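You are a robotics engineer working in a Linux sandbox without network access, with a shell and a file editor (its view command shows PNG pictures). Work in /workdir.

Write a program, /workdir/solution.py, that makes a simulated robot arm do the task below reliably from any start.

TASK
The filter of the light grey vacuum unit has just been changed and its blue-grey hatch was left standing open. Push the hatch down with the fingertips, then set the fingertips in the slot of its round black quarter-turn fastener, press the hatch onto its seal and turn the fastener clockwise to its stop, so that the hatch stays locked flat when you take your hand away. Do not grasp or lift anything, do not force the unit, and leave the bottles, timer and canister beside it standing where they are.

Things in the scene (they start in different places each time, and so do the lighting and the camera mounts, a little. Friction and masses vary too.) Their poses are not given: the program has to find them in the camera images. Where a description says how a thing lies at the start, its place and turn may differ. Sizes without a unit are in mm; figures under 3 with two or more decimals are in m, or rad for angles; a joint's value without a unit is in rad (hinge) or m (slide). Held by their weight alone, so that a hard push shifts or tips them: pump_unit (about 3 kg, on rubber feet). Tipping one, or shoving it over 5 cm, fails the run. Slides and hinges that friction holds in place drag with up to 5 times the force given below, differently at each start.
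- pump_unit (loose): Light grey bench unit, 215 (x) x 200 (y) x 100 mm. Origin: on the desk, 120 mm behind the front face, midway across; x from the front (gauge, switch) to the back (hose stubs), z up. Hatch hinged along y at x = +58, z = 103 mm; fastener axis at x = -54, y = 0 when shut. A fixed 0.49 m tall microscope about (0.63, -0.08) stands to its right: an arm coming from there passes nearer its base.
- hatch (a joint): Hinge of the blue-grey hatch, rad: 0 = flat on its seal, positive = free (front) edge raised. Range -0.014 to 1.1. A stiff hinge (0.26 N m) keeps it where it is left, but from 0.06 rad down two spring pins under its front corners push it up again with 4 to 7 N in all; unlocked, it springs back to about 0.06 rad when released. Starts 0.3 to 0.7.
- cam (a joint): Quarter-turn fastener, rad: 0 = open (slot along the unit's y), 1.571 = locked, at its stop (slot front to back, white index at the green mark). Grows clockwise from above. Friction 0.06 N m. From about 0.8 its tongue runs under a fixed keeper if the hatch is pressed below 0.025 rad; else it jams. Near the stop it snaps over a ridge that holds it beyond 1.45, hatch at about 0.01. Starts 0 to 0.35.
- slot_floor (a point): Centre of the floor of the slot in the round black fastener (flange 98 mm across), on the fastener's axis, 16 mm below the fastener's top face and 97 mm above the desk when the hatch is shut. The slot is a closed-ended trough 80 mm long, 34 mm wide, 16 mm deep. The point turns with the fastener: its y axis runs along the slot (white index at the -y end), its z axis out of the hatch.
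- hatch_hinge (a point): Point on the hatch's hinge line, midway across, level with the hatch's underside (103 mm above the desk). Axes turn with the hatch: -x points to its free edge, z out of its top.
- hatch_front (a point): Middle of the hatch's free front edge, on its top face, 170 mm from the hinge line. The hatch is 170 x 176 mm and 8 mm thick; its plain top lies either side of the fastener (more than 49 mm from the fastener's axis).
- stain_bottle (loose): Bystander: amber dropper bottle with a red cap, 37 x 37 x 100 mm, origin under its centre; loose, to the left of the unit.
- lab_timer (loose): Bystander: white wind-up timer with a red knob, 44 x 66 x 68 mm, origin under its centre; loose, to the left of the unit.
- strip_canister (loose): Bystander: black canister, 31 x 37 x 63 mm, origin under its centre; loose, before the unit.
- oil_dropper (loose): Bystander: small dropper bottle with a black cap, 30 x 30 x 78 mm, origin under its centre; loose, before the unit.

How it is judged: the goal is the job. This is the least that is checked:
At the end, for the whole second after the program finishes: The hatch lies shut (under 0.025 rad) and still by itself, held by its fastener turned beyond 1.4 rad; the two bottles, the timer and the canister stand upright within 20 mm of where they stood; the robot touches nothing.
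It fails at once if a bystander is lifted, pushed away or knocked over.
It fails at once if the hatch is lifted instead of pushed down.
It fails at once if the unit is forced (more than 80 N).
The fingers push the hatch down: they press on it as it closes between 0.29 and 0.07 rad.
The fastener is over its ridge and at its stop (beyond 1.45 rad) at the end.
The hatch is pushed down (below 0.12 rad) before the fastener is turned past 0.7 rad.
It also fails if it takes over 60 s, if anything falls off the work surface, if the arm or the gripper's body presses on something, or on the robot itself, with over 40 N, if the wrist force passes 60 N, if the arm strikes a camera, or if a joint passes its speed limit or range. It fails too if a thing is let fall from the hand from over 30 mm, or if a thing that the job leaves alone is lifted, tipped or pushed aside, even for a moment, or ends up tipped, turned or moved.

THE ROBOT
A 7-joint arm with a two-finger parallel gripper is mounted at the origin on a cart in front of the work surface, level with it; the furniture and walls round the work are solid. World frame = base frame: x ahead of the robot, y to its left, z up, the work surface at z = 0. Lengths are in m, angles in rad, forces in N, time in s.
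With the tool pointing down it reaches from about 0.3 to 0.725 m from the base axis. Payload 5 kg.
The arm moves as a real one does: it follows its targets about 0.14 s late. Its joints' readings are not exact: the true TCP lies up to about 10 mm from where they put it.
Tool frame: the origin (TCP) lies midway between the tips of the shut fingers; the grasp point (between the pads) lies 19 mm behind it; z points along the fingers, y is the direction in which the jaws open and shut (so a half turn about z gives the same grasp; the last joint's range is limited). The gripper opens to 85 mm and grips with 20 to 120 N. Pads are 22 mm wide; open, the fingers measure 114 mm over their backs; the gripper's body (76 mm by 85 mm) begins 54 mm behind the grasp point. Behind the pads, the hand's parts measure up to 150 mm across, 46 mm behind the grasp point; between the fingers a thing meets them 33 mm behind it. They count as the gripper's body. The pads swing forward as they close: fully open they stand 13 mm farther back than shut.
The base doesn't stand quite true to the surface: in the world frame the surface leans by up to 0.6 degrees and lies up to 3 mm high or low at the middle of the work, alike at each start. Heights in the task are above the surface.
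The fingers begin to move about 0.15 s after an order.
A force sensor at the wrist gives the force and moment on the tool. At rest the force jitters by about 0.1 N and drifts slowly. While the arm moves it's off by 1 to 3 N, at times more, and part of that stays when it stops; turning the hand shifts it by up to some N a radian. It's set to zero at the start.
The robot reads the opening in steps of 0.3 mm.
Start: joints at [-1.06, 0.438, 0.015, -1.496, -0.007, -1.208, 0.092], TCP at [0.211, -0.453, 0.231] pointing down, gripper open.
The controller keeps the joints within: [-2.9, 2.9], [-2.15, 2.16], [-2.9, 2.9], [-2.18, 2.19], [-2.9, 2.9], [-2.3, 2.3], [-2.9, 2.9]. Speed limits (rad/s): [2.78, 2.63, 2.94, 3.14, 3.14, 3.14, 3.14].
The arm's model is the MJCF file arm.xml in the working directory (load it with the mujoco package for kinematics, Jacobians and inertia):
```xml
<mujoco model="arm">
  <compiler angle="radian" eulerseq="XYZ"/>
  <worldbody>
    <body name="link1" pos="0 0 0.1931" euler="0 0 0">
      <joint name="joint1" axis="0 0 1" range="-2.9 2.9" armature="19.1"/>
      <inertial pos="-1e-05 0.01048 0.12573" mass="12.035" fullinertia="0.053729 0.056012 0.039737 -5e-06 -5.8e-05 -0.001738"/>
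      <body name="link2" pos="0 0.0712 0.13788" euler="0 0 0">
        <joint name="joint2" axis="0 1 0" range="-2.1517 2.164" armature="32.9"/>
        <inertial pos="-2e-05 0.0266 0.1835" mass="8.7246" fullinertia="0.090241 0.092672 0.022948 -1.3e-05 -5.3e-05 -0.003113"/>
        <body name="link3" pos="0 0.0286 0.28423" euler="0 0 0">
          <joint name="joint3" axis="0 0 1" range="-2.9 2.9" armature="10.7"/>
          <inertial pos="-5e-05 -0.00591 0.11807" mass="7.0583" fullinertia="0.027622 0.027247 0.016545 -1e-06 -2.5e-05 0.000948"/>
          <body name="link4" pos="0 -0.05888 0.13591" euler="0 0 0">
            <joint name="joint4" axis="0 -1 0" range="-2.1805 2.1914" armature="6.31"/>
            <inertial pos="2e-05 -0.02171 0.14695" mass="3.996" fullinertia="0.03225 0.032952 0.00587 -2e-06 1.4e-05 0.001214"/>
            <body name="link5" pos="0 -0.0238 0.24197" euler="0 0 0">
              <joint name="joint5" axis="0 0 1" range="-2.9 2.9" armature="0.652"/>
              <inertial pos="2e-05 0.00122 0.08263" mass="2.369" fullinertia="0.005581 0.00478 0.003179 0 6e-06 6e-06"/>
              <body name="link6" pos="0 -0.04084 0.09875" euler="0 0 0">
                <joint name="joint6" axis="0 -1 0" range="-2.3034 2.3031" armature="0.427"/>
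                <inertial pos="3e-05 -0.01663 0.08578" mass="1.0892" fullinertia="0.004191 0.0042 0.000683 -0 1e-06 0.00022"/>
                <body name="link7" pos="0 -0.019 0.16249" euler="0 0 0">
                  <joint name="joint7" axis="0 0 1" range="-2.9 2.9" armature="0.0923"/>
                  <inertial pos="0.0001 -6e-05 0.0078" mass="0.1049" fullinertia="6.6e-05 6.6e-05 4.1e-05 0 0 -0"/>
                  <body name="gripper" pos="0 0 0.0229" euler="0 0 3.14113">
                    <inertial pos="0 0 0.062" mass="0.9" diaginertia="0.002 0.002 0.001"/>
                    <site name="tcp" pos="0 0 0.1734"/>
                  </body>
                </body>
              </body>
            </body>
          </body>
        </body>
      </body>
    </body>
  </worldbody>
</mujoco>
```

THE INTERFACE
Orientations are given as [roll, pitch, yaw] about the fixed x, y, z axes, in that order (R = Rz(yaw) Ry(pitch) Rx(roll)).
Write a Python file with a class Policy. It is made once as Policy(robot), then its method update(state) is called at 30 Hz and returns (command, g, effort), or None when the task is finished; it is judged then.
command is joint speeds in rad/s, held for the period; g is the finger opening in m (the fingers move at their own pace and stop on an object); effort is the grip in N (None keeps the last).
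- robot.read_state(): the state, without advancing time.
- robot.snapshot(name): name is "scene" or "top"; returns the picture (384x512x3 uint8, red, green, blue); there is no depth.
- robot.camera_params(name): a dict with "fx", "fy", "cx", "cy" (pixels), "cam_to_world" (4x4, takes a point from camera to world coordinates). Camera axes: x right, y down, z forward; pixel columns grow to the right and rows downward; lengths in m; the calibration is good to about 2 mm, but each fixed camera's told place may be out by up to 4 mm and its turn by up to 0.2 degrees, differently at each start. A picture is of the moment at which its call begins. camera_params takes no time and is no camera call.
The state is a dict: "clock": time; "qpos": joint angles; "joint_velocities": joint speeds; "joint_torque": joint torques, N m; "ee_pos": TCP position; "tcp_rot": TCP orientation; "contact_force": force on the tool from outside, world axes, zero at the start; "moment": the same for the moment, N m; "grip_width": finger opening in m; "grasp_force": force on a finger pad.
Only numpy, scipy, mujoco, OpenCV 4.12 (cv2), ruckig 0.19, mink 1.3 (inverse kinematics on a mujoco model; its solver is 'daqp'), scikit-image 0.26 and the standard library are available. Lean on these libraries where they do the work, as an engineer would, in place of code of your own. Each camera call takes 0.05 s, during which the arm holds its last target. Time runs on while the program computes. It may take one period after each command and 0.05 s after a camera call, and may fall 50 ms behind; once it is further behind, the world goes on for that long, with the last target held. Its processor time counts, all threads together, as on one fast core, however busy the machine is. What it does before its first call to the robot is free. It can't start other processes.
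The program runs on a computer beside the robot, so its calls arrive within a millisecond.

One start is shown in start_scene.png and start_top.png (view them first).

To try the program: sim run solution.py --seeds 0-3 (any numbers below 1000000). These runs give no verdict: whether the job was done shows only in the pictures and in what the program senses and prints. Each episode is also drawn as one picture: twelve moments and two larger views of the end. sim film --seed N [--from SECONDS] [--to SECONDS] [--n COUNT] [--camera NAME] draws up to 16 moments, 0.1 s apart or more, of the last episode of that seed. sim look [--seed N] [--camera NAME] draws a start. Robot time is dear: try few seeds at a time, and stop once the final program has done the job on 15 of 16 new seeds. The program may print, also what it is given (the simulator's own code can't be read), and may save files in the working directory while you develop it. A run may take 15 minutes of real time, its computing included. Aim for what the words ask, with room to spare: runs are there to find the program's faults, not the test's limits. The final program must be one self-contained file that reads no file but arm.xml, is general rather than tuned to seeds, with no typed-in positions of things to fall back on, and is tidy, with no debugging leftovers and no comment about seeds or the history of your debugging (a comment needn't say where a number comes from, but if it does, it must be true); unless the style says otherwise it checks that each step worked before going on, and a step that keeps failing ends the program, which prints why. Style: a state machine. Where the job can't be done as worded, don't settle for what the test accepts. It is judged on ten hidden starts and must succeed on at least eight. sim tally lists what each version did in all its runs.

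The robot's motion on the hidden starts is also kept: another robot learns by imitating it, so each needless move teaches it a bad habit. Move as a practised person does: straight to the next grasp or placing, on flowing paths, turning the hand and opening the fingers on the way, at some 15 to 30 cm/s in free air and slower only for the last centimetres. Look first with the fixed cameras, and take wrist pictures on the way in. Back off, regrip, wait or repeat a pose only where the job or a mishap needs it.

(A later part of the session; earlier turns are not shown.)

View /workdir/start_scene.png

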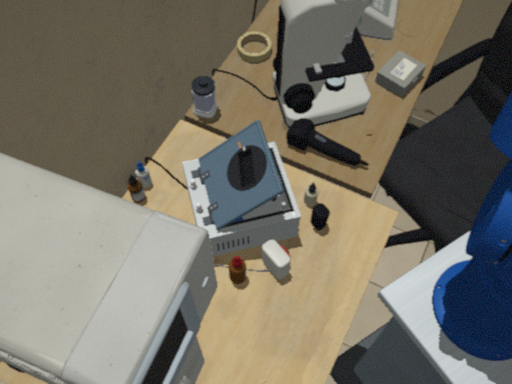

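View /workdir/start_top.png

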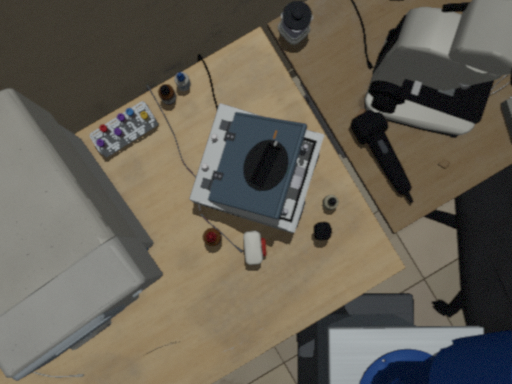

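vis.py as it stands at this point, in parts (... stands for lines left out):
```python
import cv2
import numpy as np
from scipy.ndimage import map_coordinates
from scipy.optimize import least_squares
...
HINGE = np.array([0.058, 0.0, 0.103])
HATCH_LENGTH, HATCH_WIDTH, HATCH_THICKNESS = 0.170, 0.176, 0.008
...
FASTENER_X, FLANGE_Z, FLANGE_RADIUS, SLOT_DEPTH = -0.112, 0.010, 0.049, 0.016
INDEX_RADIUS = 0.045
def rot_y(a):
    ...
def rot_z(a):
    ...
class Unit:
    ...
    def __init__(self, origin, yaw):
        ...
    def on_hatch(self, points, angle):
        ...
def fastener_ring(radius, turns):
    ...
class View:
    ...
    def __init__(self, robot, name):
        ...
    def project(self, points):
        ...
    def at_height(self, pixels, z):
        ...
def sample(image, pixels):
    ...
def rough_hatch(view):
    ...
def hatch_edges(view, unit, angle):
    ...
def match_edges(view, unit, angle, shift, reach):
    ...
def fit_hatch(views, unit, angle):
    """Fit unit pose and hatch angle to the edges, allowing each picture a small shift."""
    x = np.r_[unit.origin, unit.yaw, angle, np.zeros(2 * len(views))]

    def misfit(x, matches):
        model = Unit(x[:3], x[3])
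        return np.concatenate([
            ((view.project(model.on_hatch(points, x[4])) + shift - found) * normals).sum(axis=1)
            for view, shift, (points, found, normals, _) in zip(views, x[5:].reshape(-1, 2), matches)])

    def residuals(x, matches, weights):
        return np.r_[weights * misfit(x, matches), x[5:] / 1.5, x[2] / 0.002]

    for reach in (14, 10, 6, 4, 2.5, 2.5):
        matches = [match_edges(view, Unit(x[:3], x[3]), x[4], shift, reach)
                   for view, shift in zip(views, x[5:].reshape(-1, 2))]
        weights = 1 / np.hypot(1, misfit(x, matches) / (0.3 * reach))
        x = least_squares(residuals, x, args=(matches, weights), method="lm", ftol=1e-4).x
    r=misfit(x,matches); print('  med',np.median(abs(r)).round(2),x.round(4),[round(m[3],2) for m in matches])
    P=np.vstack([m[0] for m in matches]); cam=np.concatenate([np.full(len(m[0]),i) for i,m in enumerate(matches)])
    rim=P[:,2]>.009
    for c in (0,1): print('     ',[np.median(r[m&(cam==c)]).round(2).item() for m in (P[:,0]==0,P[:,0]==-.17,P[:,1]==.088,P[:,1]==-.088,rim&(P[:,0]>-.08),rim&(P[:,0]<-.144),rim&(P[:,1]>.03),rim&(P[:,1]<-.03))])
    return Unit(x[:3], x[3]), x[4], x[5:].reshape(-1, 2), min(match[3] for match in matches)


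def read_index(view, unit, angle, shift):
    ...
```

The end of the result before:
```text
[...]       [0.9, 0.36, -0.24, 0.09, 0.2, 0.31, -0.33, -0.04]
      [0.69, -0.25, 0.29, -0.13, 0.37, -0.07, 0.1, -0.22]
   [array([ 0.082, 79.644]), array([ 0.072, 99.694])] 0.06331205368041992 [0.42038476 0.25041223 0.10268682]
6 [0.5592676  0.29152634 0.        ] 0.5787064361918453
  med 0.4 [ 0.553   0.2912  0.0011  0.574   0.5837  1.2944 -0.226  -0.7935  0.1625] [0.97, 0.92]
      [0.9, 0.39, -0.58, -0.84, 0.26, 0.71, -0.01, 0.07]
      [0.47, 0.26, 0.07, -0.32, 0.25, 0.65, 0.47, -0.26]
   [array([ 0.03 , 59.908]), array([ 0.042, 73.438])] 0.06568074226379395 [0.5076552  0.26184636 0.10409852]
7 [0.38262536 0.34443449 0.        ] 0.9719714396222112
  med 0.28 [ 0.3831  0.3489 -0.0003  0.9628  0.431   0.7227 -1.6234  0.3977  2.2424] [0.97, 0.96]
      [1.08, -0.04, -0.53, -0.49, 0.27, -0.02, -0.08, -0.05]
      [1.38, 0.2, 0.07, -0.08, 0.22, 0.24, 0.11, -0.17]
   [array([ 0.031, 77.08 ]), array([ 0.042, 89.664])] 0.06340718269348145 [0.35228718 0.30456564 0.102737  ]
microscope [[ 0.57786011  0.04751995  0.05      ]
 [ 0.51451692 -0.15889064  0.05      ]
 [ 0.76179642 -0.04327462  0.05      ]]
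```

```bash
cd /workdir; python - <<'E'
s=open('vis.py').read()
a=s.index('    r=misfit'); b=s.index('    return Unit(x[:3], x[3]), x[4], x[5:]')
open('vis.py','w').write(s[:a]+s[b:])
E
cat > mot.py <<'E'

import mink
import mujoco
from scipy.interpolate import CubicSpline
DT = 1 / 30
SPEED_LIMITS = np.array([2.78, 2.63, 2.94, 3.14, 3.14, 3.14, 3.14])

class Arm:
    """Turns poses of the downward-pointing hand (x, y, z, yaw) into joint speeds."""

    def __init__(self):
        model = mujoco.MjModel.from_xml_path("arm.xml")
        self.target = mink.Configuration(model)
        self.hand = mink.FrameTask("tcp", "site", position_cost=1.0, orientation_cost=0.5)
        self.elbow = mink.PostureTask(model, cost=[0, 0, 0.005, 0, 0, 0, 0])
        self.limits = [mink.ConfigurationLimit(model)]

    def start(self, state):
        self.target.update(np.array(state["qpos"]))
        self.elbow.set_target_from_configuration(self.target)
        self.pose = np.r_[state["ee_pos"], state["tcp_rot"][2]]

    def speeds_to(self, pose):
        self.pose = np.array(pose, float)
        before = self.target.q
        self.hand.set_target(mink.SE3.from_rotation_and_translation(
            mink.SO3.from_rpy_radians(np.pi, 0.0, pose[3]), self.pose[:3]))
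        for _ in range(2):
            step = mink.solve_ik(self.target, [self.hand, self.elbow], DT, "daqp", 1e-6, limits=self.limits)
            self.target.integrate_inplace(step, DT)
        speeds = (self.target.q - before) / DT
        speeds /= max(1.0, np.max(np.abs(speeds) / (0.7 * SPEED_LIMITS)))
        self.target.update(before + speeds * DT)
        return speeds


def glide(poses, speeds, acceleration=0.6):
    """Hand poses, one a period, along a smooth curve through `poses`, no faster than `speeds` there."""
    poses = np.array(poses)
    knots = np.r_[0, np.cumsum(np.linalg.norm(np.diff(poses[:, :3], axis=0), axis=1))]
    u = np.linspace(0, knots[-1], 400)
    curve = CubicSpline(knots, poses, bc_type="natural")
    step = np.linalg.norm(np.diff(curve(u)[:, :3], axis=0), axis=1)
    v = np.interp(u, knots, speeds)
    v[0]=0
    for i in range(len(step)):
        v[i + 1] = min(v[i + 1], np.sqrt(v[i] ** 2 + 2 * acceleration * step[i]))
    for i in reversed(range(len(step))):
        v[i] = min(v[i], np.sqrt(v[i + 1] ** 2 + 2 * acceleration * step[i]))
    t = np.r_[0, np.cumsum(2 * step / (v[:-1] + v[1:]))]
    return curve(np.interp(np.arange(DT, t[-1] + DT, DT), t, u))
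E
cat > e1.txt <<'E'

import pickle,glob
class Policy:
    def __init__(s,robot):
        s.r=robot; s.arm=Arm(); s.g=s.run(); s.log=[]; s.pics=[]; s.open=0.0; s.tag=''
    def snap(s):
        d={'st':s.r.read_state(),'pose':s.arm.pose}
        for n in ('scene','top'):
            d[n]=s.r.snapshot(n); d[n+'_p']=s.r.camera_params(n)
        s.pics.append(d)
    def update(s,st):
        s.st=st
        p=next(s.g,None)
        if p is None:
            pickle.dump((s.log,s.pics),open(f'data/e{len(glob.glob("data/e*"))}.pkl','wb')); return None
        v=s.arm.speeds_to(p); s.log.append((s.tag,st,p.copy(),s.arm.target.q))
        return v,s.open,60
    def run(s):
        s.arm.start(s.st); s.snap()
        vs=[View(s.r,'top'),View(s.r,'scene')]
        u,a,sh,q=fit_hatch(vs,*rough_hatch(vs[0]))
        cam=np.mean([read_index(v,u,a,x)[0] for v,x in zip(vs,sh)])
        print(u.origin,u.yaw,a,cam)
        yaw=u.yaw
        def push(t): return np.r_[u.on_hatch([-.14,.064,.008],t)+rot_z(u.yaw)@[.011,0,0],yaw]
        p0=s.arm.pose; p2=push(a+.15); top=u.on_hatch([-.17,.064,.008],a)[2]
        p1=np.r_[u.on_hatch([-.17,.064,.008],a)[:2],top+.045,yaw]
        mid=np.array([.35,-.08,(p0[2]+p1[2])/2+.02,(p0[3]+yaw)/2])
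        s.tag='app'
        for p in glide([p0,mid,p1,p2],[.3,.3,.15,.05]): yield p
        s.tag='push';t=a+.15;f0=s.st['contact_force'][2]
        while s.st['contact_force'][2]-f0<24 and t>-.15:
            t-=(.4 if t>.2 else .08)*DT; yield push(t)
        s.tag='hold'
        for i in range(12): yield push(t)
        s.snap(); s.tag='lift'
        p=push(t)
        for i in range(45): p=p+[0,0,.0005,0]; yield p
        s.open=.03
        c=np.r_[u.on_hatch([-.112,0,0],0)[:2],p[2],yaw-cam]
        s.tag='over'
        for p in glide([p,(p+c)/2+[0,0,.005,0],c],[.1,.1,0]): yield p
        for i in range(12): yield p
        s.snap()
E
cat vis.py mot.py e1.txt > e1.py; sim run e1.py --seeds 0
```

```text
seed 0: ran (15.19 s, 0.06 s of it while the program computed)
  peaks (forces smoothed over 0.04 s; joint_speed as a share of its limit): {'wrist_N': 42.7, 'joint_speed': 0.3}
  printed:
    [5.46382585e-01 2.90343646e-01 8.41221711e-05] 0.5634145861913626 0.3457215187719351 0.023038854051923678
seed 0 drawn, picture: /workdir/pics/film_9_0.png
1 run
```

View /workdir/pics/film_9_0.png

```bash
cd /workdir; cat > pl.py <<'E'
import pickle,sys,numpy as np,cv2
np.set_printoptions(suppress=True,linewidth=200,precision=2)
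log,pics=pickle.load(open(sys.argv[1],'rb'))
for i,(t,st,p,q) in enumerate(log):
    if t=='app' and i%10 or t=='over' and i%5 or i%2: continue
    print(t,'%.2f'%st['clock'],p[:3]*1000,(st['ee_pos']-p[:3])*1000,st['contact_force'],st['moment'],'%.1f'%(st['grip_width']*1000))
ims=[]
for d in pics[1:]:
  for n in ('scene','top'):
    c=d[n+'_p'];T=c['cam_to_world'];l=(d['st']['ee_pos']-T[:3,3])@T[:3,:3];px=l[:2]/l[2]*c['fx']+[c['cx'],c['cy']]
    o=(px-70).astype(int)
    im=cv2.resize((255*(d[n][o[1]:o[1]+140,o[0]:o[0]+140,::-1]/255.)**.6).astype('u1'),None,fx=6,fy=6,interpolation=cv2.INTER_CUBIC)
    cv2.circle(im,tuple(((px-o+.5)*6).astype(int)),3,(0,0,255),-1);ims.append(im)
cv2.imwrite('z.png',np.vstack([np.hstack(ims[:2]),np.hstack(ims[2:4])]))
E
python pl.py data/e0.pkl
```

View /workdir/z.png

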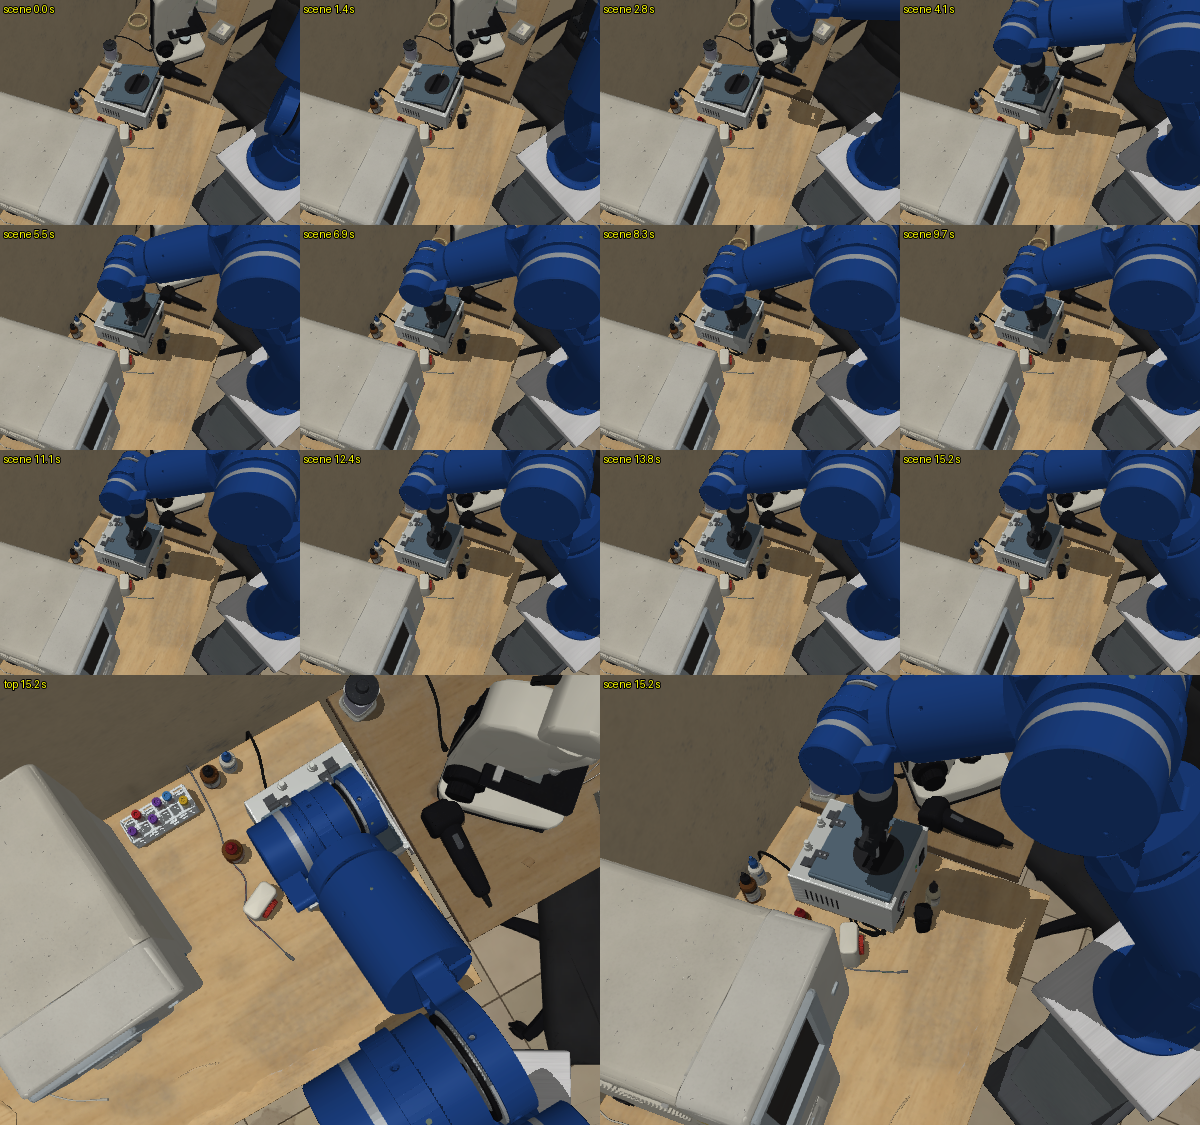

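```text
app 0.00 [ 211.32 -452.17  230.77] [-0.38 -0.73  0.01] [0. 0. 0.] [-0. -0. -0.] 85.4
app 0.59 [ 229.57 -417.13  230.52] [-14.12 -24.55  -0.35] [-1.74 -0.3  -0.83] [-0.04  0.04  0.  ] 61.6
app 0.93 [ 271.58 -332.31  230.46] [-21.84 -43.66   0.48] [-0.78 -0.71 -1.38] [-0.01  0.02  0.  ] 9.8
app 1.26 [ 309.95 -240.02  232.24] [-18.26 -45.59   0.17] [-1.52  0.07 -0.25] [ 0.01  0.03 -0.  ] 0.0
app 1.59 [ 338.23 -144.29  236.99] [-13.02 -47.87  -1.35] [-1.76  0.93  0.61] [0.   0.05 0.  ] 0.0
app 1.93 [353.93 -46.64 245.12] [ -2.51 -48.98  -2.89] [0.19 0.19 0.03] [-0.02  0.04  0.01] 0.0
app 2.26 [360.64  43.48 253.33] [ -3.61 -43.83  -4.81] [-1.54 -0.04  0.8 ] [-0.02  0.1   0.01] 0.0
app 2.59 [366.82 123.99 257.08] [ -2.77 -38.69   2.01] [-3.41 -1.38  0.17] [-0.04  0.1   0.01] 0.0
app 2.92 [377.88 194.48 253.2 ] [ -5.98 -33.1    6.18] [-1.22 -1.66 -0.21] [-0.06  0.1   0.03] 0.0
app 3.26 [397.84 251.72 238.87] [-11.08 -25.28  12.07] [-1.96 -1.49  0.32] [-0.07  0.11  0.01] 0.0
app 3.59 [426.72 290.06 214.6 ] [-16.79 -15.77  16.86] [-3.06 -1.35  0.03] [-0.06  0.09  0.02] 0.0
app 3.92 [452.84 308.32 191.63] [-15.45  -6.82  13.97] [-2.99 -1.67 -0.48] [-0.08  0.12  0.02] 0.0
app 4.26 [468.69 317.05 177.56] [-8.35 -2.07  6.63] [-2.27 -2.51  0.4 ] [-0.08  0.09  0.01] 0.0
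push 4.33 [468.82 317.05 175.12] [-4.85 -1.06  6.37] [-2.95 -1.89 -0.15] [-0.07  0.09  0.03] 0.0
push 4.39 [467.23 316.04 171.88] [-0.1   0.96  7.27] [-2.85 -1.43 -0.02] [-0.08  0.08  0.03] 0.0
push 4.46 [465.72 315.09 168.6 ] [3.37 2.64 7.97] [-2.33 -1.81 -1.18] [-0.08  0.1   0.02] 0.0
push 4.53 [464.28 314.18 165.27] [6.23 4.51 9.7 ] [-1.88 -1.14  0.18] [-0.05  0.06  0.02] 0.0
push 4.59 [462.91 313.32 161.9 ] [6.41 4.49 9.85] [-1.88 -1.67 -0.09] [-0.07  0.08  0.03] 0.0
push 4.66 [461.63 312.5  158.48] [4.92 3.15 8.71] [-2.3  -2.48 -0.25] [-0.08  0.1   0.02] 0.0
push 4.72 [460.42 311.74 155.03] [3.74 2.08 7.93] [-2.5  -2.02 -0.07] [-0.09  0.12  0.04] 0.0
push 4.79 [459.28 311.02 151.54] [3.39 1.67 7.91] [-2.8  -2.19 -0.36] [-0.09  0.1   0.02] 0.0
push 4.86 [458.23 310.36 148.01] [3.42 1.58 8.34] [-2.33 -2.29 -0.12] [-0.08  0.1   0.03] 0.0
push 4.92 [457.26 309.74 144.45] [3.63 1.3  8.96] [-2.32 -1.92  0.34] [-0.09  0.09  0.03] 0.0
push 4.99 [456.37 309.18 140.87] [3.66 1.1  9.64] [-1.99 -2.04  0.05] [-0.07  0.1   0.03] 0.0
push 5.06 [455.56 308.67 137.25] [ 3.64  1.   10.46] [-2.59 -2.31 -0.35] [-0.08  0.09  0.03] 0.0
push 5.12 [455.4  308.57 136.53] [3.13 0.62 8.45] [-4.03 -1.85  4.13] [-0.1   0.24  0.02] -0.0
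push 5.19 [455.25 308.48 135.8 ] [2.32 0.01 6.12] [-4.02 -2.49  3.96] [-0.03  0.32  0.02] -0.0
push 5.26 [455.11 308.38 135.07] [ 1.74 -0.44  4.28] [-4.2  -1.96  4.26] [-0.02  0.45  0.02] -0.0
push 5.33 [454.97 308.29 134.34] [ 1.46 -0.65  3.21] [-5.44 -1.98  4.12] [-0.12  0.69  0.02] -0.0
push 5.39 [454.83 308.21 133.61] [ 1.43 -0.7   2.69] [-5.82 -2.28  4.47] [-0.22  0.7   0.03] -0.0
push 5.46 [454.69 308.12 132.88] [ 1.4  -0.61  2.51] [-5.11 -4.16  4.88] [-0.51  0.57  0.02] -0.0
push 5.53 [454.56 308.04 132.15] [ 1.28 -0.32  2.48] [-2.8  -5.63  4.68] [-0.78  0.16  0.03] 0.0
push 5.59 [454.43 307.96 131.42] [1.26 0.05 2.53] [-2.39 -5.1   4.32] [-0.75 -0.    0.04] 0.0
push 5.66 [454.3  307.88 130.69] [1.18 0.28 2.56] [-1.35 -5.24  4.13] [-0.76 -0.09  0.04] 0.0
push 5.72 [454.18 307.8  129.95] [1.09 0.39 2.53] [-1.1  -5.63  4.3 ] [-0.76 -0.14  0.04] 0.0
push 5.79 [454.06 307.72 129.22] [0.99 0.42 2.46] [-1.05 -5.65  4.24] [-0.76 -0.17  0.05] 0.0
push 5.86 [453.94 307.65 128.48] [0.9  0.43 2.38] [-1.05 -5.21  3.93] [-0.75 -0.18  0.05] 0.0
push 5.92 [453.83 307.58 127.75] [0.82 0.41 2.33] [-0.82 -5.26  4.39] [-0.75 -0.18  0.05] 0.0
push 5.99 [453.72 307.51 127.01] [0.76 0.4  2.31] [-0.81 -5.26  3.99] [-0.81 -0.17  0.05] 0.0
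push 6.06 [453.61 307.44 126.27] [0.71 0.4  2.29] [-1.22 -5.38  3.98] [-0.79 -0.13  0.04] 0.0
push 6.12 [453.51 307.38 125.54] [0.64 0.38 2.28] [-1.48 -5.21  3.96] [-0.76 -0.11  0.05] 0.0
push 6.19 [453.41 307.31 124.8 ] [0.6  0.37 2.28] [-1.69 -5.76  3.96] [-0.83 -0.07  0.05] 0.0
push 6.26 [453.32 307.25 124.06] [0.55 0.36 2.27] [-2.16 -5.78  4.14] [-0.83 -0.03  0.03] 0.0
push 6.33 [453.22 307.19 123.32] [0.51 0.35 2.26] [-2.26 -5.59  4.37] [-0.78  0.02  0.04] 0.0
push 6.39 [453.13 307.14 122.58] [0.47 0.34 2.25] [-2.3  -5.57  4.2 ] [-0.8   0.07  0.04] 0.0
push 6.46 [453.05 307.08 121.84] [0.44 0.33 2.24] [-2.68 -5.88  4.03] [-0.85  0.12  0.05] 0.0
push 6.53 [452.96 307.03 121.1 ] [0.42 0.34 2.24] [-3.27 -5.77  4.22] [-0.81  0.2   0.03] 0.0
push 6.59 [452.89 306.98 120.35] [0.38 0.34 2.23] [-3.39 -5.63  4.07] [-0.81  0.24  0.03] 0.0
push 6.66 [452.81 306.93 119.61] [0.37 0.35 2.23] [-3.1  -5.22  4.3 ] [-0.77  0.28  0.05] 0.0
push 6.72 [452.74 306.89 118.87] [0.36 0.37 2.23] [-3.43 -5.18  4.46] [-0.74  0.32  0.05] 0.0
push 6.79 [452.67 306.84 118.13] [0.34 0.36 2.23] [-4.11 -5.46  4.29] [-0.79  0.4   0.04] 0.0
push 6.86 [452.6  306.8  117.38] [0.34 0.38 2.23] [-4.47 -5.4   4.5 ] [-0.78  0.46  0.03] 0.0
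push 6.92 [452.54 306.76 116.64] [0.34 0.39 2.24] [-4.95 -4.98  4.6 ] [-0.75  0.51  0.02] 0.0
push 6.99 [452.48 306.72 115.89] [0.34 0.41 2.24] [-4.52 -4.97  4.45] [-0.68  0.49  0.04] 0.0
push 7.06 [452.42 306.69 115.15] [0.32 0.4  2.24] [-4.86 -5.02  4.42] [-0.69  0.54  0.03] 0.0
push 7.12 [452.37 306.65 114.4 ] [0.33 0.42 2.24] [-5.29 -4.98  4.56] [-0.7   0.57  0.03] 0.0
push 7.19 [452.32 306.62 113.66] [0.37 0.39 2.25] [-5.79 -4.25  4.67] [-0.57  0.72  0.04] 0.0
push 7.26 [452.27 306.59 112.91] [0.44 0.36 2.28] [-5.81 -3.37  4.09] [-0.43  0.74  0.02] -0.0
push 7.33 [452.23 306.57 112.16] [0.4  0.36 2.28] [-5.42 -3.91  4.39] [-0.53  0.71  0.03] -0.0
push 7.39 [452.19 306.54 111.42] [0.41 0.36 2.28] [-5.82 -4.09  4.72] [-0.55  0.73  0.03] -0.0
push 7.46 [452.16 306.52 110.67] [0.41 0.37 2.27] [-5.78 -4.04  4.33] [-0.55  0.72  0.02] -0.0
push 7.53 [452.12 306.5  109.92] [0.36 0.34 2.27] [-5.94 -4.4   4.93] [-0.61  0.8   0.03] -0.0
push 7.59 [452.09 306.48 109.18] [0.33 0.31 2.37] [-7.05 -4.81  9.18] [-0.68  1.03  0.03] -0.0
push 7.66 [452.07 306.46 108.43] [0.3  0.29 2.48] [-7.61 -5.09  9.54] [-0.74  1.1   0.02] -0.0
push 7.72 [452.05 306.45 107.68] [0.25 0.26 2.53] [-7.95 -5.16  9.67] [-0.78  1.14  0.03] -0.0
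push 7.79 [452.03 306.44 106.94] [0.19 0.22 2.52] [-7.78 -5.21 10.05] [-0.81  1.17  0.02] -0.0
push 7.86 [452.01 306.43 106.19] [0.14 0.18 2.51] [-7.9  -5.63 10.61] [-0.85  1.21  0.02] -0.0
push 7.92 [452.   306.42 105.44] [0.09 0.14 2.5 ] [-8.3  -5.44 10.99] [-0.87  1.25  0.02] -0.0
push 7.99 [451.99 306.42 104.69] [0.03 0.11 2.5 ] [-8.82 -6.35 10.85] [-0.92  1.28  0.01] -0.0
push 8.06 [451.98 306.41 103.94] [-0.03  0.07  2.49] [-8.58 -6.17 10.99] [-0.97  1.33  0.02] -0.0
push 8.12 [451.98 306.41 103.2 ] [-0.08  0.03  2.49] [-9.04 -6.48 11.6 ] [-1.01  1.37  0.02] -0.0
push 8.19 [451.98 306.41 102.45] [-0.14 -0.01  2.49] [-9.04 -6.57 11.99] [-1.07  1.39  0.01] -0.0
push 8.26 [451.99 306.41 101.7 ] [-0.2  -0.05  2.48] [-8.95 -7.28 12.18] [-1.13  1.44  0.02] 0.0
push 8.32 [452.   306.42 100.95] [-0.27 -0.09  2.48] [-9.51 -8.   12.69] [-1.19  1.47  0.02] 0.0
push 8.39 [452.01 306.43 100.21] [-0.33 -0.14  2.48] [-9.83 -7.97 13.23] [-1.24  1.51  0.01] 0.0
push 8.46 [452.02 306.44  99.46] [-0.38 -0.18  2.49] [-10.74  -8.03  17.22] [-1.29  1.63  0.01] 0.0
hold 8.53 [452.02 306.44  99.46] [-0.38 -0.16  2.08] [-14.33  -8.21  32.83] [-1.33  2.32  0.01] 0.0
hold 8.59 [452.02 306.44  99.46] [-0.35 -0.15  1.94] [-16.37  -8.93  38.43] [-1.44  2.72  0.02] 0.0
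hold 8.66 [452.02 306.44  99.46] [-0.34 -0.13  1.92] [-17.28  -9.45  38.86] [-1.53  2.89  0.  ] 0.0
hold 8.72 [452.02 306.44  99.46] [-0.33 -0.12  1.92] [-17.53  -9.59  39.11] [-1.57  2.97  0.02] 0.0
hold 8.79 [452.02 306.44  99.46] [-0.33 -0.12  1.92] [-17.71  -9.71  39.13] [-1.58  3.    0.01] 0.0
hold 8.86 [452.02 306.44  99.46] [-0.33 -0.12  1.92] [-17.81  -9.8   39.09] [-1.59  3.    0.01] 0.0
lift 9.03 [452.02 306.44 100.46] [-0.33 -0.12  0.92] [-17.83  -9.78  39.25] [-1.59  3.01  0.02] 0.0
lift 9.09 [452.02 306.44 101.46] [-0.33 -0.12 -0.09] [-17.96  -9.68  39.26] [-1.6   3.02  0.02] 0.0
lift 9.16 [452.02 306.44 102.46] [-0.33 -0.12 -1.08] [-17.8   -9.73  39.21] [-1.6   3.01  0.01] 0.0
lift 9.22 [452.02 306.44 103.46] [-0.33 -0.12 -2.08] [-17.89  -9.9   39.14] [-1.59  3.01  0.02] 0.0
lift 9.29 [452.02 306.44 104.46] [-0.33 -0.12 -3.08] [-17.75  -9.79  39.1 ] [-1.61  3.02  0.01] 0.0
lift 9.36 [452.02 306.44 105.46] [-0.33 -0.12 -4.08] [-17.93  -9.68  39.15] [-1.61  3.01  0.02] 0.0
lift 9.43 [452.02 306.44 106.46] [-0.33 -0.12 -5.08] [-17.87  -9.75  39.24] [-1.59  3.02  0.01] 0.0
lift 9.49 [452.02 306.44 107.46] [-0.4  -0.18 -6.06] [-13.59  -7.11  37.05] [-1.05  2.14  0.01] 0.0
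lift 9.56 [452.02 306.44 108.46] [-0.47 -0.25 -7.04] [-9.66 -4.58 35.41] [-0.62  1.43  0.02] 0.0
lift 9.62 [452.02 306.44 109.46] [-0.5 -0.4 -8. ] [-7.   -0.59 32.66] [0.19 0.93 0.03] 0.0
lift 9.69 [452.02 306.44 110.46] [-0.51 -0.41 -8.57] [-3.63 -0.66 14.2 ] [0.15 0.31 0.03] 0.0
lift 9.76 [452.02 306.44 111.46] [-0.62 -0.51 -9.18] [-1.58 -1.34  1.13] [ 0.05 -0.06  0.03] -0.0
lift 9.82 [452.02 306.44 112.46] [-1.5  -1.24 -9.71] [-1.78 -1.59  0.26] [0.   0.   0.03] -0.0
lift 9.89 [452.02 306.44 113.46] [-1.9  -1.59 -9.  ] [-3.3  -2.16 -0.35] [-0.09  0.11  0.03] 0.0
lift 9.96 [452.02 306.44 114.46] [-1.14 -1.02 -7.19] [-3.07 -1.92 -0.47] [-0.09  0.1   0.04] 0.0
lift 10.03 [452.02 306.44 115.46] [-0.26 -0.34 -5.16] [-2.72 -1.13 -0.88] [-0.07  0.1   0.03] 0.0
lift 10.09 [452.02 306.44 116.46] [ 0.27  0.05 -3.61] [-2.32 -1.82  0.18] [-0.08  0.09  0.03] 0.0
lift 10.16 [452.02 306.44 117.46] [ 0.46  0.18 -2.71] [-2.64 -1.37 -0.29] [-0.07  0.09  0.02] 0.0
lift 10.22 [452.02 306.44 118.46] [ 0.5   0.19 -2.33] [-3.04 -1.61  0.1 ] [-0.07  0.08  0.03] 0.0
lift 10.29 [452.02 306.44 119.46] [ 0.48  0.16 -2.22] [-2.55 -2.27  0.02] [-0.09  0.09  0.04] 0.0
lift 10.36 [452.02 306.44 120.46] [ 0.47  0.14 -2.21] [-2.53 -2.31 -0.12] [-0.07  0.1   0.03] 0.0
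lift 10.43 [452.02 306.44 121.46] [ 0.47  0.12 -2.18] [-2.38 -1.92  0.04] [-0.07  0.08  0.02] 0.0
over 10.69 [462.81 296.49 125.06] [-9.71 10.22 -1.88] [-2.62 -1.69  0.32] [-0.03  0.12  0.02] 5.8
over 11.03 [485.1  275.92 126.11] [-7.28 10.09  5.91] [-2.18 -2.74  0.91] [-0.08  0.08  0.02] 29.9
over 11.36 [494.92 266.87 123.71] [-3.14  3.1   1.24] [-2.85 -2.13 -0.01] [-0.07  0.09  0.03] 29.9
over 11.69 [498.55 263.51 122.63] [-0.89  1.53  1.18] [-2.79 -2.17  0.42] [-0.07  0.1   0.03] 29.9
over 12.03 [499.91 262.26 122.21] [-0.02  0.61  0.76] [-2.54 -2.04 -0.19] [-0.07  0.09  0.02] 29.9
over 12.36 [500.42 261.79 122.05] [0.11 0.56 0.59] [-2.45 -1.72 -0.21] [-0.07  0.09  0.03] 29.9
over 12.69 [500.61 261.61 121.99] [0.23 0.43 0.55] [-2.62 -1.79 -0.03] [-0.07  0.09  0.04] 29.9
over 13.03 [500.67 261.56 121.97] [0.28 0.38 0.53] [-2.52 -1.88 -0.03] [-0.07  0.1   0.03] 29.9
over 13.36 [500.73 261.5  121.96] [0.29 0.38 0.53] [-2.59 -1.66  0.02] [-0.07  0.1   0.02] 29.9
over 13.69 [500.73 261.5  121.96] [0.31 0.35 0.52] [-2.48 -1.6   0.2 ] [-0.08  0.11  0.03] 29.9
```

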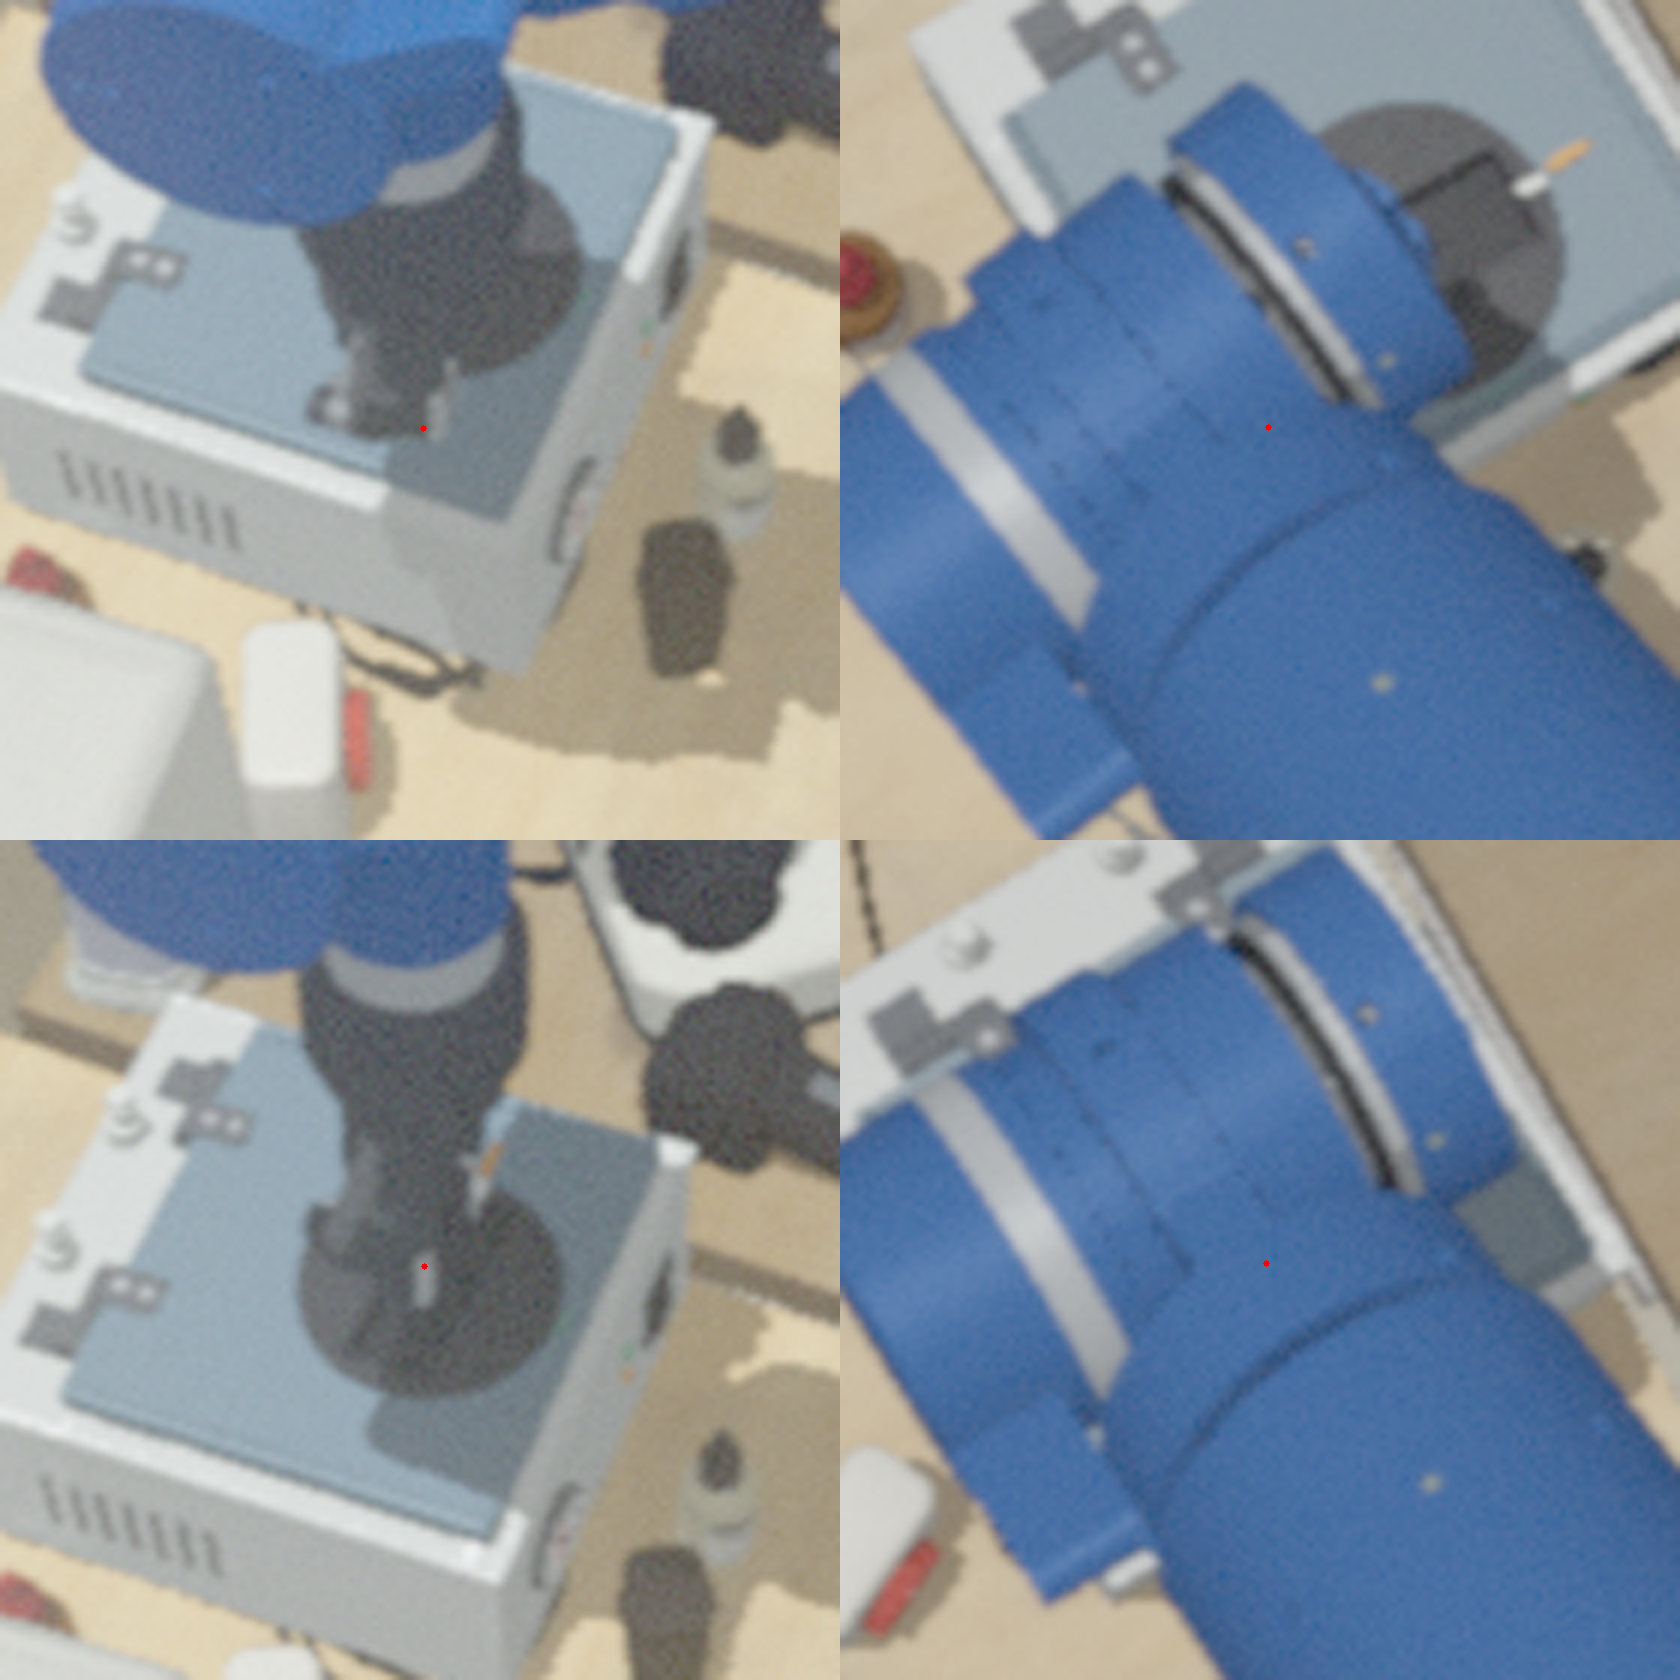

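```bash
cd /workdir; python - <<'E'
import pickle,numpy as np
np.set_printoptions(suppress=True,linewidth=200,precision=2)
log,pics=pickle.load(open('data/e0.pkl','rb'))
for t,st,p,q in log:
    if 8.3<st['clock']<10.3 or st['clock']>13.6: print(t,'%.2f'%st['clock'],(st['qpos']-q)*1000,st['joint_torque'],st['contact_force'][2].round(1))
print(q)
E
```

```text
push 8.32 [ 0.14 -3.54 -0.02  2.02  0.2  -6.1  -0.46] [ 17.38 -21.36  -9.16   5.82  -5.68   8.43   1.04] 12.7
push 8.36 [ 0.14 -3.56 -0.02  1.97  0.21 -6.16 -0.47] [ 17.39 -21.29  -9.15   5.83  -5.67   8.52   1.05] 12.8
push 8.39 [ 0.13 -3.58 -0.02  1.93  0.22 -6.23 -0.48] [ 17.37 -21.28  -9.13   5.89  -5.69   8.59   1.01] 13.2
push 8.43 [ 0.14 -3.6  -0.02  1.89  0.24 -6.29 -0.48] [ 17.42 -21.21  -9.17   5.9   -5.71   8.65   1.04] 13.3
push 8.46 [ 0.14 -3.63 -0.03  1.88  0.25 -6.37 -0.5 ] [ 17.39 -21.09  -9.14   5.9   -5.71   8.73   1.03] 17.2
hold 8.49 [ 0.15 -3.24 -0.04  1.73  0.24 -5.9  -0.5 ] [ 17.38 -18.95  -9.12   4.75  -5.73   9.28   1.03] 27.0
hold 8.53 [ 0.15 -2.95 -0.04  1.74  0.24 -5.67 -0.49] [ 17.37 -16.01  -9.15   3.54  -5.78   9.87   1.06] 32.8
hold 8.56 [ 0.16 -2.76 -0.04  1.75  0.24 -5.53 -0.49] [ 17.37 -14.11  -9.16   3.04  -5.79  10.26   1.11] 36.7
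hold 8.59 [ 0.16 -2.67 -0.05  1.76  0.24 -5.44 -0.49] [ 17.37 -12.56  -9.14   2.66  -5.78  10.61   1.07] 38.4
hold 8.62 [ 0.16 -2.65 -0.04  1.75  0.25 -5.38 -0.5 ] [ 17.36 -11.44  -9.12   2.49  -5.77  10.83   1.02] 38.9
hold 8.66 [ 0.16 -2.65 -0.04  1.75  0.25 -5.35 -0.49] [ 17.39 -11.19  -9.2    2.34  -5.78  10.98   1.04] 38.9
hold 8.69 [ 0.16 -2.64 -0.05  1.74  0.25 -5.32 -0.49] [ 17.4  -11.13  -9.18   2.29  -5.78  11.07   1.06] 39.1
hold 8.72 [ 0.17 -2.65 -0.05  1.74  0.25 -5.31 -0.5 ] [ 17.35 -11.09  -9.14   2.22  -5.8   11.11   1.09] 39.1
hold 8.76 [ 0.17 -2.65 -0.05  1.74  0.25 -5.3  -0.49] [ 17.37 -11.02  -9.19   2.19  -5.8   11.18   1.06] 39.2
hold 8.79 [ 0.17 -2.65 -0.05  1.73  0.25 -5.29 -0.5 ] [ 17.39 -11.05  -9.16   2.16  -5.8   11.19   1.1 ] 39.1
hold 8.82 [ 0.17 -2.65 -0.05  1.73  0.25 -5.29 -0.49] [ 17.36 -11.08  -9.12   2.14  -5.82  11.21   1.07] 39.2
hold 8.86 [ 0.16 -2.65 -0.05  1.74  0.25 -5.29 -0.49] [ 17.4  -11.02  -9.2    2.17  -5.81  11.22   1.06] 39.1
lift 8.89 [ 0.16 -1.96 -0.05  1.29  0.23 -4.14 -0.48] [ 17.39 -11.03  -9.12   2.16  -5.78  11.27   1.06] 39.3
lift 9.03 [ 0.16 -1.26 -0.05  0.84  0.21 -3.   -0.46] [ 17.35 -11.7   -9.16   2.26  -5.82  11.2    1.05] 39.2
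lift 9.06 [ 0.17 -0.58 -0.05  0.38  0.2  -1.86 -0.45] [ 17.36 -14.54  -9.19   2.83  -5.8   10.88   1.04] 39.2
lift 9.09 [ 0.17  0.11 -0.05 -0.08  0.18 -0.72 -0.43] [ 17.37 -18.52  -9.17   3.66  -5.77  10.35   1.06] 39.3
lift 9.12 [ 0.16  0.79 -0.05 -0.53  0.16  0.42 -0.42] [ 17.39 -23.12  -9.13   4.68  -5.81   9.67   1.07] 39.4
lift 9.16 [ 0.16  1.47 -0.05 -0.99  0.14  1.57 -0.4 ] [ 17.36 -27.95  -9.16   5.81  -5.76   8.81   1.07] 39.2
lift 9.19 [ 0.16  2.16 -0.05 -1.45  0.12  2.71 -0.39] [ 17.41 -32.86  -9.19   7.05  -5.74   7.91   1.07] 39.3
lift 9.22 [ 0.17  2.84 -0.05 -1.91  0.1   3.86 -0.37] [ 17.36 -37.86  -9.17   8.32  -5.68   6.86   1.01] 39.1
lift 9.26 [ 0.16  3.52 -0.05 -2.37  0.08  5.   -0.36] [ 17.41 -42.85  -9.18   9.59  -5.66   5.93   1.06] 39.2
lift 9.29 [ 0.16  4.21 -0.05 -2.84  0.06  6.15 -0.34] [ 17.4  -47.88  -9.15  10.96  -5.67   4.86   1.03] 39.1
lift 9.32 [ 0.16  4.88 -0.05 -3.31  0.04  7.29 -0.33] [ 17.4  -52.85  -9.13  12.26  -5.64   3.86   1.07] 39.2
lift 9.36 [ 0.16  5.56 -0.05 -3.78  0.03  8.44 -0.32] [ 17.37 -57.88  -9.13  13.58  -5.65   2.76   1.02] 39.2
lift 9.39 [ 0.16  6.24 -0.05 -4.25  0.    9.58 -0.3 ] [ 17.37 -62.85  -9.12  15.    -5.6    1.67   1.02] 39.3
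lift 9.43 [ 0.16  6.91 -0.05 -4.73 -0.02 10.73 -0.29] [ 17.39 -67.88  -9.16  16.36  -5.53   0.61   0.98] 39.2
lift 9.46 [ 0.16  7.59 -0.05 -5.2  -0.03 11.88 -0.27] [ 17.39 -72.83  -9.14  17.74  -5.57  -0.46   1.01] 39.2
lift 9.49 [ 0.16  8.26 -0.04 -5.6  -0.07 12.65 -0.26] [ 17.4  -77.79  -9.15  19.09  -5.52  -0.74   0.97] 37.1
lift 9.53 [ 0.16  8.94 -0.03 -6.06 -0.1  13.65 -0.24] [ 17.34 -82.79  -9.16  20.52  -5.51  -1.78   1.  ] 36.4
lift 9.56 [ 0.16  9.6  -0.03 -6.5  -0.15 14.58 -0.23] [ 17.4  -87.72  -9.16  21.9   -5.27  -2.57   1.  ] 35.4
lift 9.59 [ 0.18 10.28  0.01 -6.95 -0.58 15.46 -0.21] [ 17.4  -92.67  -9.12  23.28  -4.64  -3.26   1.02] 34.2
lift 9.62 [ 0.17 10.93  0.01 -7.4  -0.66 16.37 -0.2 ] [ 17.44 -95.25  -9.16  24.27  -4.78  -4.11   0.99] 32.7
lift 9.66 [ 0.17 11.39  0.02 -7.67 -0.67 17.06 -0.18] [ 17.4  -95.29  -9.17  23.87  -4.78  -4.47   0.95] 23.7
lift 9.69 [ 0.16 11.73  0.03 -7.87 -0.68 17.53 -0.17] [ 17.42 -96.6   -9.16  24.45  -4.79  -4.91   0.95] 14.2
lift 9.72 [ 0.15 12.07  0.04 -8.18 -0.7  18.15 -0.15] [ 17.39 -99.28  -9.19  25.82  -4.71  -5.53   1.  ] 5.7
lift 9.76 [ 0.14 12.45  0.04 -8.63 -0.71 18.69 -0.14] [  17.4  -102.58   -9.17   27.39   -4.7    -5.86    0.98] 1.1
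lift 9.79 [ 0.14 12.81  0.04 -9.12 -0.73 18.44 -0.12] [  17.33 -109.63   -9.17   30.42   -4.66   -5.88    0.97] 1.0
lift 9.82 [ 0.13 13.01  0.04 -9.45 -0.74 17.07 -0.11] [  17.26 -116.8    -9.24   32.58   -4.55   -5.44    0.92] 0.3
lift 9.86 [ 0.14 12.83  0.04 -9.19 -0.76 15.14 -0.1 ] [  17.19 -119.29   -9.25   32.58   -4.44   -4.96    0.95] 0.0
lift 9.89 [ 0.13 12.21  0.03 -8.47 -0.78 13.51 -0.09] [  17.11 -118.37   -9.32   31.7    -4.33   -4.81    0.93] -0.4
lift 9.93 [ 0.14 11.23  0.03 -7.45 -0.79 12.33 -0.07] [  17.02 -115.14   -9.35   30.5    -4.16   -4.87    0.97] -0.4
lift 9.96 [ 0.14  9.97  0.03 -6.35 -0.81 11.45 -0.06] [  16.93 -110.7    -9.38   29.31   -4.04   -5.      0.94] -0.5
lift 9.99 [ 0.14  8.58  0.04 -5.33 -0.84 10.68 -0.04] [  16.9  -106.2    -9.4    28.54   -3.93   -5.05    1.  ] -0.4
lift 10.03 [ 0.14  7.2   0.03 -4.51 -0.85  9.98 -0.03] [  16.76 -102.36   -9.45   28.32   -3.8    -4.99    0.97] -0.9
lift 10.06 [ 0.14  5.94  0.03 -3.91 -0.87  9.37 -0.02] [ 16.69 -99.5   -9.5   28.35  -3.66  -5.     0.92] 0.2
lift 10.09 [ 0.14  4.87  0.03 -3.51 -0.89  8.83  0.  ] [ 16.64 -97.87  -9.51  28.67  -3.52  -5.01   0.96] 0.2
lift 10.12 [ 0.13  4.03  0.03 -3.26 -0.9   8.36  0.01] [ 16.53 -97.4   -9.58  29.    -3.43  -4.96   1.  ] -0.3
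lift 10.16 [ 0.13  3.44  0.03 -3.09 -0.92  7.97  0.03] [ 16.43 -97.81  -9.61  29.34  -3.3   -4.98   1.  ] -0.3
lift 10.19 [ 0.14  3.06  0.03 -2.97 -0.94  7.62  0.04] [ 16.34 -98.85  -9.66  29.58  -3.11  -4.95   0.94] 0.2
lift 10.22 [ 0.14  2.85  0.03 -2.86 -0.96  7.33  0.05] [  16.31 -100.22   -9.72   29.71   -2.99   -4.97    0.98] 0.1
lift 10.26 [ 0.13  2.78  0.03 -2.75 -0.97  7.08  0.07] [  16.18 -101.62   -9.73   29.78   -2.84   -4.98    0.95] -0.3
lift 10.29 [ 0.13  2.77  0.03 -2.65 -0.99  6.86  0.08] [  16.15 -102.84   -9.78   29.74   -2.68   -4.95    0.93] 0.0
over 13.62 [ 0.   -0.63  0.04  0.61  0.36  0.01 -0.  ] [-17.63 -28.02 -14.87  30.18  -0.11  -4.97  -0.87] 0.0
over 13.66 [ 0.   -0.63  0.04  0.62  0.36  0.01 -0.01] [-17.62 -28.   -14.91  30.14  -0.19  -4.92  -0.83] 0.1
over 13.69 [-0.   -0.63  0.04  0.61  0.37  0.01 -0.01] [-17.59 -28.04 -14.96  30.19  -0.25  -4.93  -0.87] 0.2
over 13.72 [ 0.   -0.63  0.03  0.61  0.36  0.   -0.  ] [-17.62 -28.08 -15.01  30.22  -0.34  -4.94  -0.85] 0.1
over 13.76 [ 0.   -0.63  0.04  0.61  0.36  0.01 -0.  ] [-17.63 -28.04 -15.07  30.12  -0.41  -4.94  -0.85] 0.0
[ 0.55  0.69  0.02 -1.41 -0.01 -1.04  0.03]
```

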